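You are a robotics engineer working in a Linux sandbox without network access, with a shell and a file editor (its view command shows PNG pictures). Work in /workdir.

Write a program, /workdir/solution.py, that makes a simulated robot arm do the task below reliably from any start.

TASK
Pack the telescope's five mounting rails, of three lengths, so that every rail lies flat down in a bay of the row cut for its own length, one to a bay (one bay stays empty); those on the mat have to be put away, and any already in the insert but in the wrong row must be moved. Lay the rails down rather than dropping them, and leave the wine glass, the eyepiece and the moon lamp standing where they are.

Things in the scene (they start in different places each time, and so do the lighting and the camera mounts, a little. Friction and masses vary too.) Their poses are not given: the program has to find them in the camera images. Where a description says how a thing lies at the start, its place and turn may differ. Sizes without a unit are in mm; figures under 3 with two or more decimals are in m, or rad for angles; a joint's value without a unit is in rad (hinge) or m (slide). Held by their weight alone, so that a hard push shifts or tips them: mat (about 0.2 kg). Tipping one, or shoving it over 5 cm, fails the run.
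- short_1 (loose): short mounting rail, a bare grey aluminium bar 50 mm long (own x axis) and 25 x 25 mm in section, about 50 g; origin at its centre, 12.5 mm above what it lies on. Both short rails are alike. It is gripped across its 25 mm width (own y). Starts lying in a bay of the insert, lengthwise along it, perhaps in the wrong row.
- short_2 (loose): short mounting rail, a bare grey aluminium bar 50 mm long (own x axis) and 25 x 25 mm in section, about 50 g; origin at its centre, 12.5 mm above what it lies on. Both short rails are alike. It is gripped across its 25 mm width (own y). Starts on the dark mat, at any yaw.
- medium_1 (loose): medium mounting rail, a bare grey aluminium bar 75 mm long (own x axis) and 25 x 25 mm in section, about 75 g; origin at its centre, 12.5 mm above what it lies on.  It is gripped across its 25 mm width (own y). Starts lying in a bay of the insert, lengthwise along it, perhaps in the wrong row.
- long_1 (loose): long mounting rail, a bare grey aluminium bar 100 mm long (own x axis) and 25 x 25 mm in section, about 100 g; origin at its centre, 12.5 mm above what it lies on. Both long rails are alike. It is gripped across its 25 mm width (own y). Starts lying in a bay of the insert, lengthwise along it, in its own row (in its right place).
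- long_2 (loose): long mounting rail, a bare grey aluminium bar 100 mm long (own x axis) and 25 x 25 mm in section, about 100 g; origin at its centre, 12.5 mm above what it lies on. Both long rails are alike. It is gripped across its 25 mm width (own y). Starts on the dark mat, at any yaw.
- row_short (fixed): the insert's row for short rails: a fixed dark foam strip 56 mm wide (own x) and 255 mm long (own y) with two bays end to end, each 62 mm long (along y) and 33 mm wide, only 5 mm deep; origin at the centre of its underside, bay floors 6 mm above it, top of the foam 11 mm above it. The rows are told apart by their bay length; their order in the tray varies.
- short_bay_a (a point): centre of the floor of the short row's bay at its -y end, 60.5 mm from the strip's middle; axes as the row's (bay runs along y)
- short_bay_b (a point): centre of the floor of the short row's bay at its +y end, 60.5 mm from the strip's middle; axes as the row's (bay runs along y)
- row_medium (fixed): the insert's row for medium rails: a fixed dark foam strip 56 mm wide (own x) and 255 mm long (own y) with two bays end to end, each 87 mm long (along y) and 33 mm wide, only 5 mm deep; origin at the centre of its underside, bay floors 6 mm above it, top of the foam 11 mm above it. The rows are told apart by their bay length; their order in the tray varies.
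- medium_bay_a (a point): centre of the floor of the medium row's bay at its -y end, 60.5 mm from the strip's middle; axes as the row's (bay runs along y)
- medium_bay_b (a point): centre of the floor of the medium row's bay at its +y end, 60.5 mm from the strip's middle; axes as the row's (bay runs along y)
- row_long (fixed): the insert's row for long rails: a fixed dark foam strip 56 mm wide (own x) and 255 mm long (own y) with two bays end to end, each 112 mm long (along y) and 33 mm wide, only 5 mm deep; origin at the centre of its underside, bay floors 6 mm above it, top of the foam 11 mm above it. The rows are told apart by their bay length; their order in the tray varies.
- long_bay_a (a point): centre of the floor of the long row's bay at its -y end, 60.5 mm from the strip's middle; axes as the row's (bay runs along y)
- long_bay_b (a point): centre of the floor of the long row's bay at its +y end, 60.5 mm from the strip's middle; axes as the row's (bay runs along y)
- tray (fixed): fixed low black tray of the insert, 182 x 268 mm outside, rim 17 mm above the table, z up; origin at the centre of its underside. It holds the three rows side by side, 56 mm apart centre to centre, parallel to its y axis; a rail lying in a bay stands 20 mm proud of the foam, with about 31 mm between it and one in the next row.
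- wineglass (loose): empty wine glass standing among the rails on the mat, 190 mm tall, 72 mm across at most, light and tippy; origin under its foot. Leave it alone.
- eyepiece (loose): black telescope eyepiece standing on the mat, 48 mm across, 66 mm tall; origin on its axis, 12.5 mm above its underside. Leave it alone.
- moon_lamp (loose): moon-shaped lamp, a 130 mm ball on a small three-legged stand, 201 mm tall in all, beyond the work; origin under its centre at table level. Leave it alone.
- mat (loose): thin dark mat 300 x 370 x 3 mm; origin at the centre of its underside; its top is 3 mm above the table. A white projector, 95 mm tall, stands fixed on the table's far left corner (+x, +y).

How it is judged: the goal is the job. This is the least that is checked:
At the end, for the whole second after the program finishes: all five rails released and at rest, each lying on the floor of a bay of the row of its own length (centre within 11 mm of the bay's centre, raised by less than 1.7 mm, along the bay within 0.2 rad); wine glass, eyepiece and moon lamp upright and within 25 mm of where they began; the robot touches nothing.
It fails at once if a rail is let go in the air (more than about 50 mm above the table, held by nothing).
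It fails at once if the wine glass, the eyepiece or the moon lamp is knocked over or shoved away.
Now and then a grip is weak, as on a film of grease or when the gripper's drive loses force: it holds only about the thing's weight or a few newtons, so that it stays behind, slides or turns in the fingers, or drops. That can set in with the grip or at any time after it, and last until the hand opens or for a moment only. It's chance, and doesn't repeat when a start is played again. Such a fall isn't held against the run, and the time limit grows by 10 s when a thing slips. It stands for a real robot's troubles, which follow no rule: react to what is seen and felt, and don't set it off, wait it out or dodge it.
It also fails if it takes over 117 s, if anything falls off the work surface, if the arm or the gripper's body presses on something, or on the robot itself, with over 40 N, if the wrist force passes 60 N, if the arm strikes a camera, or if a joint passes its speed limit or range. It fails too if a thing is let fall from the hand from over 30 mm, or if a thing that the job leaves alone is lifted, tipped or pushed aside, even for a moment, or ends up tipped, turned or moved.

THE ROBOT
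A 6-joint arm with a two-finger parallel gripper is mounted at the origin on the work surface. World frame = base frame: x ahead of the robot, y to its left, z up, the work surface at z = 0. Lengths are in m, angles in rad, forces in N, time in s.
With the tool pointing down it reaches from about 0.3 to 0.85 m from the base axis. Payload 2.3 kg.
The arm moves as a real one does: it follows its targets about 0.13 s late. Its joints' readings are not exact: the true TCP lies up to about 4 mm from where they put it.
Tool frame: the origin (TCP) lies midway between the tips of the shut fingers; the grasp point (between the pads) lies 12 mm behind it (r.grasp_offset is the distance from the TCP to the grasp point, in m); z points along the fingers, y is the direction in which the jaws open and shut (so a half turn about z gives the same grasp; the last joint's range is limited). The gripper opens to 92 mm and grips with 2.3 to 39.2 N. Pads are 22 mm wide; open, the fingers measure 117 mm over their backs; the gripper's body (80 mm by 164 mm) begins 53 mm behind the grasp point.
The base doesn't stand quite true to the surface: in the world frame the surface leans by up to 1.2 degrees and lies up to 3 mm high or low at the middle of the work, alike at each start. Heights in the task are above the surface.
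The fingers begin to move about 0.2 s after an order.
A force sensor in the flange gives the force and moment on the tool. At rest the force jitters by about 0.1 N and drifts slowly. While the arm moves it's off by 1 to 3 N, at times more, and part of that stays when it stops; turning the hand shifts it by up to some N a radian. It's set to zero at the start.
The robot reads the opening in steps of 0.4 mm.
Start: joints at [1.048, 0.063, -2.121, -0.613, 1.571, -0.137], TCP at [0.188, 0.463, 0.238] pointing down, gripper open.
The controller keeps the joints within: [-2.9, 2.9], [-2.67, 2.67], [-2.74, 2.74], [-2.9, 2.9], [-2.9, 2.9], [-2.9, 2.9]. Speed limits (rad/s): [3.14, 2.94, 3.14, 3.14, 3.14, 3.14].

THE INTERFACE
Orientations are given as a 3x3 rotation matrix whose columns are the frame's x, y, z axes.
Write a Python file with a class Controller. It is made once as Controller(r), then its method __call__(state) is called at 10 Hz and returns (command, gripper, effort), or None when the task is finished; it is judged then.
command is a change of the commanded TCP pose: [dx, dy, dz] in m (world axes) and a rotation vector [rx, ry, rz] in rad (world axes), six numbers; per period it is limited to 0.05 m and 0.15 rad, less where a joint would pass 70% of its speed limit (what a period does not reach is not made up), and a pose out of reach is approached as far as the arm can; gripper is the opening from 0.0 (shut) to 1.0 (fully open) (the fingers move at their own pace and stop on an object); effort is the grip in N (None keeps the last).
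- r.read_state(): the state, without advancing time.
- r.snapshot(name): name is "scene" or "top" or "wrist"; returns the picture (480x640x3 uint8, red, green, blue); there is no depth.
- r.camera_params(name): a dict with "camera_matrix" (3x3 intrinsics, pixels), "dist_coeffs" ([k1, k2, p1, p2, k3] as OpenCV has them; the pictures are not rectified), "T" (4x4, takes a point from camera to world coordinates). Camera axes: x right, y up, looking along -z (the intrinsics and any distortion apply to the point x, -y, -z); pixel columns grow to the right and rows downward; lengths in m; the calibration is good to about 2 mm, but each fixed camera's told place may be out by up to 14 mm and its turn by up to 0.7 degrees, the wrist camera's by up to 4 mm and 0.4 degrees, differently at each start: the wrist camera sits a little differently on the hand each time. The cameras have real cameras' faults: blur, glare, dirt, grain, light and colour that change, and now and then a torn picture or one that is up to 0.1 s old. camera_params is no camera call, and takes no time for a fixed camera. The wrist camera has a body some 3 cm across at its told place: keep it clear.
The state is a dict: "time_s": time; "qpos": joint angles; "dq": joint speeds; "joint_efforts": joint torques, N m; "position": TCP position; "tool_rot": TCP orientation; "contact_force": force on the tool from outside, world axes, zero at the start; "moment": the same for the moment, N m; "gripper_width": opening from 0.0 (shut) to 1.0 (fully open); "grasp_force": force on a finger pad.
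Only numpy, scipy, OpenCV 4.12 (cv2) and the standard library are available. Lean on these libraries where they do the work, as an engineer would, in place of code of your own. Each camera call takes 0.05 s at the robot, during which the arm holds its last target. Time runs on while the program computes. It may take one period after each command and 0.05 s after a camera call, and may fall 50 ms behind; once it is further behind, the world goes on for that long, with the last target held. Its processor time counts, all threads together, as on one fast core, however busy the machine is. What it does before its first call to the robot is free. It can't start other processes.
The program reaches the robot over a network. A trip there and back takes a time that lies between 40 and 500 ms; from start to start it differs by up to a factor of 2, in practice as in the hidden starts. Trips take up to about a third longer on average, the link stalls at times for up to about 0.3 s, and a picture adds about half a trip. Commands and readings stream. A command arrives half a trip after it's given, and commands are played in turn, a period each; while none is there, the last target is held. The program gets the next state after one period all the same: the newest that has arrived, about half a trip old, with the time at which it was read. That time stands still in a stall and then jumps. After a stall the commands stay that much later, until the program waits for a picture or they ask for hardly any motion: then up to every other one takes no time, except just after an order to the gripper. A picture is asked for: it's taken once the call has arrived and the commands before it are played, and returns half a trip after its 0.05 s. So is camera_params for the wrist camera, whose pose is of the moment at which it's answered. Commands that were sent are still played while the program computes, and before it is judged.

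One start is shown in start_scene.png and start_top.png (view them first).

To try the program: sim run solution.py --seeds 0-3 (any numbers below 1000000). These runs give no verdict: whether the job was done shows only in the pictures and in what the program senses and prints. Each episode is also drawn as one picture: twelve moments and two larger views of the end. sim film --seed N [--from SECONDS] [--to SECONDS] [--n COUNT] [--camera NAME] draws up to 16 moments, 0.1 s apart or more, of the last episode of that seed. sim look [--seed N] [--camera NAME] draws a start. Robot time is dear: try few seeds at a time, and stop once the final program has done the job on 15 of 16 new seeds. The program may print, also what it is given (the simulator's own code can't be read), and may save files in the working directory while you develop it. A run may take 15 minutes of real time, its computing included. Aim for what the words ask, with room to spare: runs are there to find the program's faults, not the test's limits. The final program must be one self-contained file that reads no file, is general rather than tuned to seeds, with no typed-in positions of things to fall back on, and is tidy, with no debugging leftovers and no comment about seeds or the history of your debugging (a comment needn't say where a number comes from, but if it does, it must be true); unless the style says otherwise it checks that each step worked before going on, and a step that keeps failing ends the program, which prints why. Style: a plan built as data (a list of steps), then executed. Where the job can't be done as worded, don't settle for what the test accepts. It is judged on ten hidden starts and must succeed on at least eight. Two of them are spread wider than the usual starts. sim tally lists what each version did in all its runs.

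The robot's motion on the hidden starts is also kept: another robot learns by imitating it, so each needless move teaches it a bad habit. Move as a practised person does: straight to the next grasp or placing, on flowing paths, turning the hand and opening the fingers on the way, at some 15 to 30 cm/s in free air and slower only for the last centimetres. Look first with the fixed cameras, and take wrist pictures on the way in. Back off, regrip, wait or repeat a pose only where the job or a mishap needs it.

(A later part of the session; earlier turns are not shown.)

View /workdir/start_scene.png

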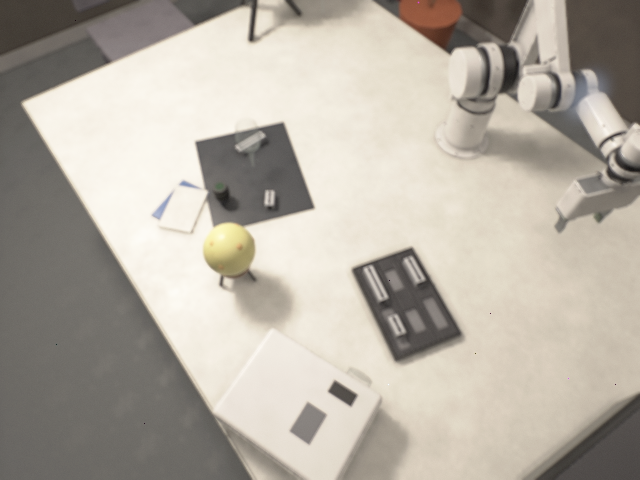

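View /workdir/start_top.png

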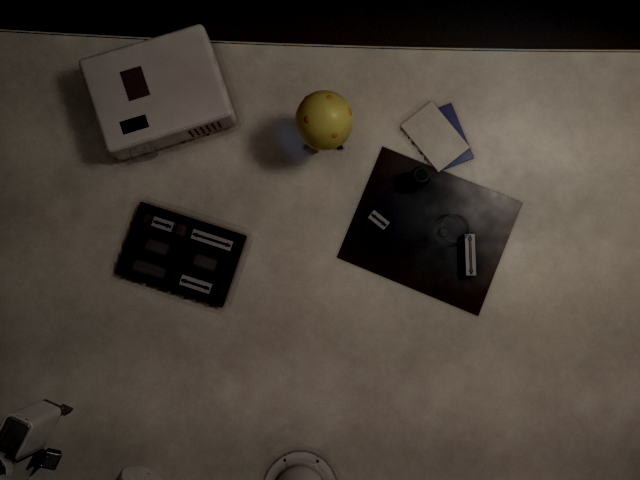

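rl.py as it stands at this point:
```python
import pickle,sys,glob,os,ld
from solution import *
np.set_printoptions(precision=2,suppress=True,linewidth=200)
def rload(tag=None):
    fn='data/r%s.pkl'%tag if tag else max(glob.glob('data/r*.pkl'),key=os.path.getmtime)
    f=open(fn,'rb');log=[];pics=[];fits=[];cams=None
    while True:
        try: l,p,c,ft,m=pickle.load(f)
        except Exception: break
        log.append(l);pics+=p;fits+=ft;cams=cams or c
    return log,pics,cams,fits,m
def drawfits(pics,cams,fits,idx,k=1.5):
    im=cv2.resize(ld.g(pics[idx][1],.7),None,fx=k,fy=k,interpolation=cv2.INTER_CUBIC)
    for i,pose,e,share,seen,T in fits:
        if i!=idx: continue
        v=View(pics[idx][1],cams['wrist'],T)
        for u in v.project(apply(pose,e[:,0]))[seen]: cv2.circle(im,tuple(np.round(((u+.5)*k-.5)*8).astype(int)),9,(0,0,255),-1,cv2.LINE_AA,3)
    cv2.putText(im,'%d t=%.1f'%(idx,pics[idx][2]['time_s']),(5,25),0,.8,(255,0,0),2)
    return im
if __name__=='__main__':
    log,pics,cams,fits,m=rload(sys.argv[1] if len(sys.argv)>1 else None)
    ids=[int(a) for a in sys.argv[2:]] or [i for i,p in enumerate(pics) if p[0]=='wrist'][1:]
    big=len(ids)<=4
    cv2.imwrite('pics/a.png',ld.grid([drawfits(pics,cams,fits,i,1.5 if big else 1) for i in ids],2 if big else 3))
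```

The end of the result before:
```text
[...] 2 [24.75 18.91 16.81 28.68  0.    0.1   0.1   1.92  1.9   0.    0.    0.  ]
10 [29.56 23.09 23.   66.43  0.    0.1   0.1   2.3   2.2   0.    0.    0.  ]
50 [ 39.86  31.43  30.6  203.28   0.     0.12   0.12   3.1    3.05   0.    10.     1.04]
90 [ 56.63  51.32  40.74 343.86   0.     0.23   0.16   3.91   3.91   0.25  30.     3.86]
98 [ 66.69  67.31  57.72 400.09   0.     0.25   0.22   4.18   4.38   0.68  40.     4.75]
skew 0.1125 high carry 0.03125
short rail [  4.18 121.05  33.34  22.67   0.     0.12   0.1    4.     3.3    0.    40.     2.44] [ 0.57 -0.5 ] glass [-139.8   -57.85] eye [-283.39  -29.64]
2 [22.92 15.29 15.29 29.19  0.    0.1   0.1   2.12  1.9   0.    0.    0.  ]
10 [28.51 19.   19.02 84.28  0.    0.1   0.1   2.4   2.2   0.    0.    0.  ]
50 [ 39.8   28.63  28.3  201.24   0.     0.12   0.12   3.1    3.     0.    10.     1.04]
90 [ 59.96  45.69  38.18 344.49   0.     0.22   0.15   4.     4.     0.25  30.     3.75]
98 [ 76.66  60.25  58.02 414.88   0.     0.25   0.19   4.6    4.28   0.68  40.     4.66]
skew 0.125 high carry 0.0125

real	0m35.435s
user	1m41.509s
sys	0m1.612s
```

```bash
cd /workdir; cat solution.py devtail.py > dev.py; sim run dev.py --seeds 2; sim run dev.py --seeds 8-10
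```

```text
seed 2: ran (33.31 s, 0.86 s of it while the program computed)
  peaks (forces smoothed over 0.04 s; joint_speed as a share of its limit): {'wrist_N': 12.82, 'joint_speed': 0.54}
  printed:
      0.2 survey  [0.89, 1.0, 1.0, 1.0, 1.0, 1.0, 1.0, 1.0, 0.94] (0.1, 0.05, 0.075)2[  0.   39.1   1.  109. ]
    tag 17455
      0.5 approach short rail [] skew 0.00 off 0 lean 0 bay (1, 1) gap 170
      3.9 sight_rail short rail [0.82, 0.94, 0.79, 0.94]  tray [543.7 107.2  -4.1] -0.245 [-2.1]  rail [505.9 190.   17.1]
      4.3 grip short rail [] inhand [ 0.  -0.   0.6] [0. 0. 0.] w 25.1
      7.3 sight_bay short rail [0.88, 0.91, 0.91] inhand [0.1 0.2 0.6] [-0.  -0.   0.1] w 25.1 tray [543.3 108.5  -4.2] -0.244 [] [ 0.1 -0.2  3. ]
      7.7 lay_down short rail [] h -1.1 cmd -3.5
     10.4 approach short rail [] skew 0.68 off -3 lean -30 bay (1, -1) gap 27
     13.1 sight_rail short rail [0.99]  tray [543.3 108.5  -4.2] -0.244   rail [ 631.5 -229.1   16.7]
     13.4 grip short rail [] inhand [ 5.1 -0.   0.1] [0. 0. 0.] w 26.7
     17.8 sight_bay short rail [0.42, 0.66, 0.86, 0.86, 0.86, 0.95] inhand [-3.9 -0.8  3.3] [3.3 0.  4. ] w 26.7 tray [542.8 110.   -3.2] -0.233 [1.4 1.9] [-4.7 -0.2 -0. ]
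     18.1 lay_down short rail [] h 1.6 cmd -1.2
     20.7 approach long rail [] skew 0.00 off 0 lean 0 bay (0, 1) gap 29
     22.9 sight_rail long rail [0.97]  tray [542.8 110.   -3.2] -0.233   rail [ 542.7 -170.2   19.3]
     23.4 grip long rail [] inhand [ 0.  -0.  -1.5] [0. 0. 0.] w 28.6
     27.3 sight_bay long rail [0.92, 0.89, 0.92, 0.8] inhand [-1.9  0.1 -1.5] [-0.  -0.   0.1] w 25.1 tray [543.3 108.9  -3.6] -0.242 [-1.4] [-1.9 -0.1 -0.8]
     27.8 lay_down long rail [] h 2.3 cmd -0.8
     29.8 inspect  [0.87, 0.93, 0.95, 1.0, 0.95, 0.89, 0.89, 0.93, 0.95, 1.0, 0.95]  tray [544.3 108.2  -3.1] -0.244 [ 0.2  1.8  1.7 -1.4] 
          long rail [ 0.1 -1.5 -0.3] 0.0
          medium rail [ 0.4 -0.6 -0.3] 0.0
          short rail [1.7 1.3 1.3] -0.7
          long rail [1.8 1.6 1.1] -0.0
          short rail [ 0.7 -0.7 -1.8] -0.8
    All five rails lie in their bays.
    cpu [('approach', 0.47)]
seed 2 drawn, picture: /workdir/pics/film_22_2.png
1 run
seed 8: ran (33.27 s, 0.82 s of it while the program computed)
  peaks (forces smoothed over 0.04 s; joint_speed as a share of its limit): {'wrist_N': 38.22, 'joint_speed': 0.54}
  printed:
      0.1 survey  [0.89, 0.98, 1.0, 1.0, 1.0, 0.93, 1.0, 1.0, 0.86] (0.1, 0.05, 0.075)2[ 0. 28.  1. 53.]
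    tag 17289
      0.4 approach short rail [] skew 0.00 off 0 lean 0 bay (1, 1) gap 302
      3.5 sight_rail short rail [0.69, 0.89, 0.77, 0.88]  tray [494.3 228.8  -4.9] 0.174 [-1.5]  rail [426.1 274.2  16.7]
      4.0 grip short rail [] inhand [ 0.  -0.   0.7] [0. 0. 0.] w 25.1
      7.0 sight_bay short rail [0.86, 0.88, 0.89] inhand [-0.6  0.   0.7] [-0.   0.   0.1] w 25.1 tray [493.6 229.1  -5. ] 0.174 [] [-0.6 -0.  -0.2]
      7.4 lay_down short rail [] h -1.2 cmd -4.0
     10.2 approach short rail [] skew 0.00 off 0 lean 0 bay (1, -1) gap 67
     12.6 sight_rail short rail [0.94]  tray [493.6 229.1  -5. ] 0.174   rail [498.2 -51.6  14.8]
     13.0 grip short rail [] inhand [ 0.  -0.  -1.2] [0. 0. 0.] w 25.1
     16.5 sight_bay short rail [0.85, 0.6, 0.95, 0.9, 0.56] inhand [-0.5  0.1 -1.2] [-0. -0.  0.] w 25.1 tray [492.4 230.   -4.1] 0.176 [0.9 2. ] [-0.5 -0.1  0.4]
     16.8 lay_down short rail [] h -1.8 cmd -4.0
     19.8 approach long rail [] skew 0.00 off 2 lean 20 bay (0, 1) gap 31
     22.5 sight_rail long rail [1.0]  tray [492.4 230.   -4.1] 0.176   rail [668.1 -93.5  17.9]
     23.0 grip long rail [] inhand [-2.1 -0.  -0.1] [0. 0. 0.] w 25.1
     27.3 sight_bay long rail [0.87, 0.57, 0.9, 0.9, 1.0, 0.89, 0.73] inhand [-4.2  0.3 -0.9] [-0. -0.  0.] w 25.1 tray [487.9 233.2  -5.3] 0.161 [ 3.8 -5.7 -2.3 -5.3] [-2.2 -0.3  0.7]
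     27.6 lay_down long rail [] h 1.4 cmd -0.8
     29.9 inspect  [0.8, 1.0, 1.0, 0.95, 0.95, 1.0, 0.87, 1.0, 1.0, 0.95, 0.95, 1.0]  tray [490.5 231.3  -5.3] 0.177 [-0.   0.1 -0.8  0.9 -1. ] 
          long rail [ 0.6 -0.2  0. ] 0.1
          medium rail [ 0.  -0.9  0.1] -0.3
          short rail [ 4.2  2.3 -0.7] -0.3
          long rail [0.5 5.6 0.8] -0.3
          short rail [ 3.2  2.8 -1. ] -0.6
    All five rails lie in their bays.
    cpu [('approach', 0.47)]
seed 9: ran (47.01 s, 0.96 s of it while the program computed)
  peaks (forces smoothed over 0.04 s; joint_speed as a share of its limit): {'wrist_N': 15.12, 'joint_speed': 0.38}
  printed:
      0.1 survey  [0.68, 0.97, 1.0, 1.0, 0.88, 1.0, 1.0, 1.0, 0.93] (0.05, 0.075, 0.1)3[ 1.  10.3  1.  73.5]
    tag 17171
      0.6 approach short rail [] skew 0.00 off 0 lean 0 bay (0, -1) gap 112
      4.5 sight_rail short rail [0.86, 0.95, 0.82, 0.94]  tray [584.3 222.   -6.6] 0.168 [-3.5]  rail [593.7 162.8  16.5]
      4.9 grip short rail [] inhand [ 0.  -0.   0.5] [0. 0. 0.] w 25.1
      8.0 sight_bay short rail [0.87, 0.89, 0.93, 0.88] inhand [ 0.7 -0.1  0.5] [-0. -0.  0.] w 25.1 tray [583.7 223.4  -6. ] 0.169 [1.3] [0.7 0.1 3.6]
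      8.5 lay_down short rail [] h -1.7 cmd -4.0
     11.5 approach medium rail [] skew 0.00 off 0 lean 0 bay (1, 1) gap 186
     13.3 sight_rail medium rail [0.76, 0.96, 0.73, 0.95]  tray [584.3 225.5  -6.4] 0.174 [-0.8]  rail [627.4 307.4  15.7]
     13.7 grip medium rail [] inhand [ 0.  -0.   0.3] [0. 0. 0.] w 25.1
     16.7 sight_bay medium rail [0.89, 0.89, 0.89] inhand [-2.4 -0.2  0.3] [-0.  -0.  -0.1] w 25.1 tray [583.  224.1  -6.4] 0.167 [] [-2.4  0.2  2.5]
     17.2 lay_down medium rail [] h -0.0 cmd -2.5
     19.8 approach short rail [] skew 0.00 off 4 lean 40 bay (0, 1) gap 39
     23.4 sight_rail short rail [1.0]  tray [583.  224.1  -6.4] 0.167   rail [ 384.  -309.4   19. ]
     23.8 grip short rail [] inhand [-5.4 -0.   0.4] [ 0. -0.  0.] w 25.1
     28.9 sight_bay short rail [1.0, 0.91, 1.0, 0.83] inhand [-5.3 -0.2  0.4] [-0.  0.  0.] w 25.1 tray [583.9 226.1  -5. ] 0.167 [3.3] [0.1 0.2 1.5]
     29.4 lay_down short rail [] h -1.2 cmd -4.0
     32.5 approach long rail [] skew 0.00 off 0 lean 0 bay (2, 1) gap 34
     35.2 sight_rail long rail [1.0]  tray [583.9 226.1  -5. ] 0.167   rail [ 467.2 -167.7   18.3]
     35.6 grip long rail [] inhand [ 0.  -0.  -1.4] [0. 0. 0.] w 25.1
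     40.3 sight_bay long rail [0.71, 0.62, 0.69, 0.87, 0.76, 0.67] inhand [-1.8 -0.3 -1.4] [ 0.  0. -0.] w 25.1 tray [582.7 225.5  -4.5] 0.166 [1.2 0.4] [-1.8  0.3 -0.6]
     40.8 lay_down long rail [] h -0.7 cmd -3.5
     43.6 inspect  [0.82, 1.0, 0.93, 1.0, 0.84, 0.82, 1.0, 0.93, 1.0, 0.95, 0.88]  tray [581.3 224.8  -5.4] 0.176 [-2.6 -0.4 -0.6 -0.6] 
          long rail [ 1.7 -1.6 -1.8] -0.4
          medium rail [3.2 0.5 0.2] -0.2
          short rail [3.1 1.3 0. ] -0.5
          long rail [ 3.4  0.2 -2. ] -0.6
          short rail [ 4.4  2.7 -0.6] -0.8
    All five rails lie in their bays.
    cpu [('approach', 0.49)]
seed 10: ran (50.35 s, 1.35 s of it while the program computed)
  peaks (forces smoothed over 0.04 s; joint_speed as a share of its limit): {'wrist_N': 24.36, 'joint_speed': 0.35}
  printed:
      0.1 survey  [0.91, 0.88, 1.0, 1.0, 1.0, 1.0, 1.0, 1.0, 0.81] (0.1, 0.05, 0.075)3[ 1.  -6.7  1.  66.3]
    tag 17063
      0.5 approach short rail [] skew 0.00 off 0 lean 0 bay (1, -1) gap 34
      4.7 sight_rail short rail [0.59, 0.96, 0.96, 0.63, 0.96]  tray [573.5 121.   -3. ] -0.218 [-0.8 -2.2]  rail [614.   50.9  20.6]
      5.3 grip short rail [] inhand [ 0.  -0.   0.5] [0. 0. 0.] w 25.1
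      8.3 sight_bay short rail [0.85, 0.72, 1.0, 0.73] inhand [-0.7 -0.   0.5] [-0. -0.  0.] w 25.1 tray [573.4 121.   -3. ] -0.211 [0.1] [-0.7  0.   1. ]
      8.8 lay_down short rail [] h -1.0 cmd -3.5
     11.7 approach medium rail [] skew 0.00 off 0 lean 0 bay (2, -1) gap 135
     13.3 sight_rail medium rail [0.85, 0.96, 0.83, 0.96]  tray [571.9 124.1  -2. ] -0.210 [2.4]  rail [531.4 207.2  21.4]
     13.9 grip medium rail [] inhand [ 0.  -0.   0.5] [0. 0. 0.] w 24.7
     17.2 sight_bay medium rail [0.8, 0.67, 0.99, 0.95, 0.64] inhand [-2.2  0.3  0.5] [-0. -0. -0.] w 24.7 tray [574.1 120.7  -3.2] -0.218 [-1.3 -3.6] [-2.2 -0.3  0.5]
     17.6 lay_down medium rail [] h 2.6 cmd -0.8
     19.8 approach short rail [] skew -0.48 off 3 lean 35 bay (1, 1) gap 32
     22.7 sight_rail short rail [1.0]  tray [574.1 120.7  -3.2] -0.218   rail [ 400.2 -254.    20.6]
     23.1 grip short rail [] inhand [-5.4 -0.   0.4] [ 0. -0.  0.] w 25.5
     27.8 sight_bay short rail [0.49, 0.89, 0.85, 0.85] inhand [ 3.5 -0.7 10.6] [ 0.1 24.4 -0.3] w 25.5 tray [575.9 125.2  -3.3] -0.208 [] [4.  1.  0.2]
     28.2 lay_down short rail [] h 5.4 cmd 0.0
    30.1 s, lay_down: the short rail met something 5 mm above the floor of the bay
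     31.3 sight_bay short rail [0.53, 0.88, 0.73, 0.78] inhand [ 3.5 -0.6  9.7] [ 0.  23.1 -0. ] w 25.1 tray [572.9 121.8  -3.2] -0.214 [] [ 4.3  0.9 -0. ]
     31.7 lay_down short rail [] h 3.6 cmd -0.8
    33.5 s, lay_down: the short rail met something 4 mm above the floor of the bay
     33.5 let_go short rail [] 
     34.1 approach short rail [] skew 0.00 off 0 lean 0 bay (1, 1) gap 76
     35.6 sight_rail short rail [0.63, 0.73, 0.95, 0.95]  tray [572.3 121.1  -3.2] -0.214 []  rail [586.1 177.2  17.7]
    36.0 s, sight_rail: the short rail fell into a bay of its row
     36.0 approach long rail [] skew 0.00 off 0 lean 0 bay (0, 1) gap 34
     39.1 sight_rail long rail [0.97]  tray [572.3 121.1  -3.2] -0.214   rail [ 387.4 -346.8   22.1]
     39.5 grip long rail [] inhand [ 0.  -0.  -1.3] [0. 0. 0.] w 25.1
     44.4 sight_bay long rail [0.92, 0.81, 0.91, 0.84] inhand [-1.8 -0.2 -1.3] [-0. -0.  0.] w 25.1 tray [574.1 125.3  -3.4] -0.207 [-0.4] [-1.8  0.2 -1.5]
     44.8 lay_down long rail [] h 1.0 cmd -1.2
     47.0 inspect  [0.83, 0.94, 0.97, 1.0, 1.0, 0.85, 0.92, 0.94, 0.97, 1.0, 1.0]  tray [572.4 121.5  -4. ] -0.210 [-1.3 -1.5 -0.1 -1.3] 
          long rail [-2.2  1.4 -0.7] -0.1
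          medium rail [ 3.7 -2.  -0.8] -0.7
          short rail [ 2.9 -0.1 -1. ] -0.7
          long rail [2.9 5.1 0.5] 0.1
          short rail [ 2.7 -3.  -0.7] -0.5
    All five rails lie in their bays.
    cpu [('approach', 0.55), ('approach', 0.21)]
seed 8 drawn, picture: /workdir/pics/film_25_8.png
seed 9 drawn, picture: /workdir/pics/film_25_9.png
seed 10 drawn, picture: /workdir/pics/film_25_10.png
3 run
```

```bash
cd /workdir; cat > t9.py <<'E'
from rl import *
for tag in sys.argv[1:]:
    log,pics,cams,fits,m=rload(tag);print(tag)
    for i in range(1,len(log)):
        if log[i-1][3]=='release' and log[i][3]!='release':
            st,tg=log[i][0],log[i-1][1];T=tool_frame(st);t=st['time_s']
            held=[f for f in fits if f[0]>0 and pics[f[0]][2]['time_s']<t and len(f[2])<200]
            last=max(f[0] for f in held);Th=tool_frame(pics[last][2])
            h=[f for f in held if f[0]==last and np.linalg.norm(f[1][:3,3]-Th[:3,3])<.03][-1]
            c=apply(T,local(Th,h[1][:3,3]))
            seen=[(f[0],round(float(waypoint(tool_frame(pics[f[0]][2]))[3]),1),np.round((f[1][:3,3]-c)*1e3,1).tolist()) for f in fits if f[0]>last and len(f[2])<200 and f[3]>.7 and np.linalg.norm(f[1][:3,3]-c)<.012]
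            print('  yaw %.1f'%tg[3],'meas-cmd',(st['position']-tg[:3])*1e3,'seen-release',list({s[0]:s for s in seen}.values()))
E
python3 t9.py 17455 17289 17171 17063 16606 17245
python3 - <<'E'
from rl import *
o=[]
for tag in('17289','17171','17063'):
    log,pics,cams,fits,m=rload(tag);i=len(pics)-1
    o.append(drawfits(pics,cams,[f for f in fits if f[0]==i and len(f[2])>200][-1:],i,2)[:760,200:1100])
log,pics,cams,fits,m=rload('17063');i=[k for k,p in enumerate(pics) if 28<p[2]['time_s']<29][0]
o.append(drawfits(pics,cams,[f for f in fits if f[0]==i][1:2],i,2)[200:960,200:1100])
cv2.imwrite('pics/a.png',ld.grid(o,2))
E
```

View /workdir/pics/a.png

```text
17455
  yaw 1.3 meas-cmd [1.13 0.62 0.52] seen-release [(8, 1.3, [0.8, -0.5, -2.9]), (9, 1.3, [1.9, -0.2, -0.1])]
  yaw 1.4 meas-cmd [0.71 0.47 0.35] seen-release [(9, 1.3, [0.7, -3.0, -3.6])]
  yaw 1.3 meas-cmd [1.53 0.78 0.87] seen-release [(9, 1.3, [1.9, -0.2, -0.6])]
17289
  yaw 1.7 meas-cmd [0.71 0.65 0.41] seen-release [(8, -1.4, [-1.2, 3.9, -0.5]), (9, -1.4, [-0.3, 4.6, -0.0])]
  yaw 1.7 meas-cmd [1.23 0.68 0.59] seen-release [(8, -1.4, [-1.7, 2.7, -4.6]), (9, -1.4, [-0.4, 4.0, -1.4])]
  yaw -1.4 meas-cmd [0.92 0.78 0.69] seen-release [(9, -1.4, [0.4, 2.0, -2.1])]
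17171
  yaw 1.7 meas-cmd [1.15 0.62 0.74] seen-release [(11, -1.4, [-0.2, 2.1, -2.0])]
  yaw 1.7 meas-cmd [1.01 0.74 0.63] seen-release [(8, 1.7, [2.2, 2.0, 0.2]), (10, -1.4, [1.2, 2.9, -0.6]), (11, -1.4, [-0.2, 0.8, -2.0])]
  yaw 1.7 meas-cmd [1.21 0.62 0.56] seen-release [(10, -1.4, [1.1, 3.5, -0.4]), (11, -1.4, [-0.4, 0.9, -1.9])]
  yaw -1.4 meas-cmd [0.94 0.68 0.43] seen-release [(11, -1.4, [0.5, 2.0, -8.1])]
17063
  yaw 1.4 meas-cmd [1.28 0.43 0.6 ] seen-release [(6, 1.4, [0.5, -1.4, -3.1]), (13, 1.4, [0.7, -0.6, -2.5])]
  yaw 1.4 meas-cmd [1.37 0.34 1.07] seen-release [(13, 1.4, [0.7, -1.9, -5.7])]
  yaw 1.4 meas-cmd [1.13 0.59 0.7 ] seen-release [(10, 1.4, [-0.6, -4.7, -6.0]), (12, 1.4, [1.1, -1.5, -4.6]), (13, 1.4, [0.2, -4.3, -5.7])]
  yaw 1.4 meas-cmd [1.   0.74 0.5 ] seen-release [(13, 1.4, [1.4, 0.0, -0.1])]
16606
  yaw 1.3 meas-cmd [1.13 0.73 0.58] seen-release [(8, 1.3, [0.7, 0.9, -1.7]), (9, 1.3, [0.7, -2.6, -1.0])]
  yaw 1.3 meas-cmd [0.71 0.37 0.48] seen-release [(9, 1.3, [0.7, -1.0, 2.4])]
  yaw 1.3 meas-cmd [0.85 0.38 0.26] seen-release [(9, 1.3, [1.4, -1.2, -2.4])]
17245
  yaw 1.6 meas-cmd [1.23 0.5  0.74] seen-release [(5, 1.6, [0.5, 1.7, -4.6]), (6, 1.6, [-1.5, 1.2, -5.5]), (10, 1.6, [0.9, 3.1, -5.3]), (11, 1.6, [-1.0, 0.2, -7.5]), (14, 1.6, [-0.5, 1.1, -5.2])]
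  yaw 1.6 meas-cmd [1.37 0.6  0.81] seen-release [(10, 1.6, [1.5, 2.2, -2.1]), (11, 1.6, [-1.7, -1.9, -5.1]), (14, 1.6, [-0.3, -1.6, -3.5])]
  yaw 1.6 meas-cmd [0.89 0.64 0.41] seen-release [(13, 1.6, [1.0, 1.1, -2.4]), (14, 1.6, [0.3, -3.1, -4.8])]
  yaw 1.6 meas-cmd [1.07 0.59 0.8 ] seen-release [(14, 1.6, [0.1, -1.3, -2.0])]
  yaw 1.6 meas-cmd [1.22 0.67 1.1 ] seen-release [(14, 1.6, [0.5, -1.8, -4.7])]
```

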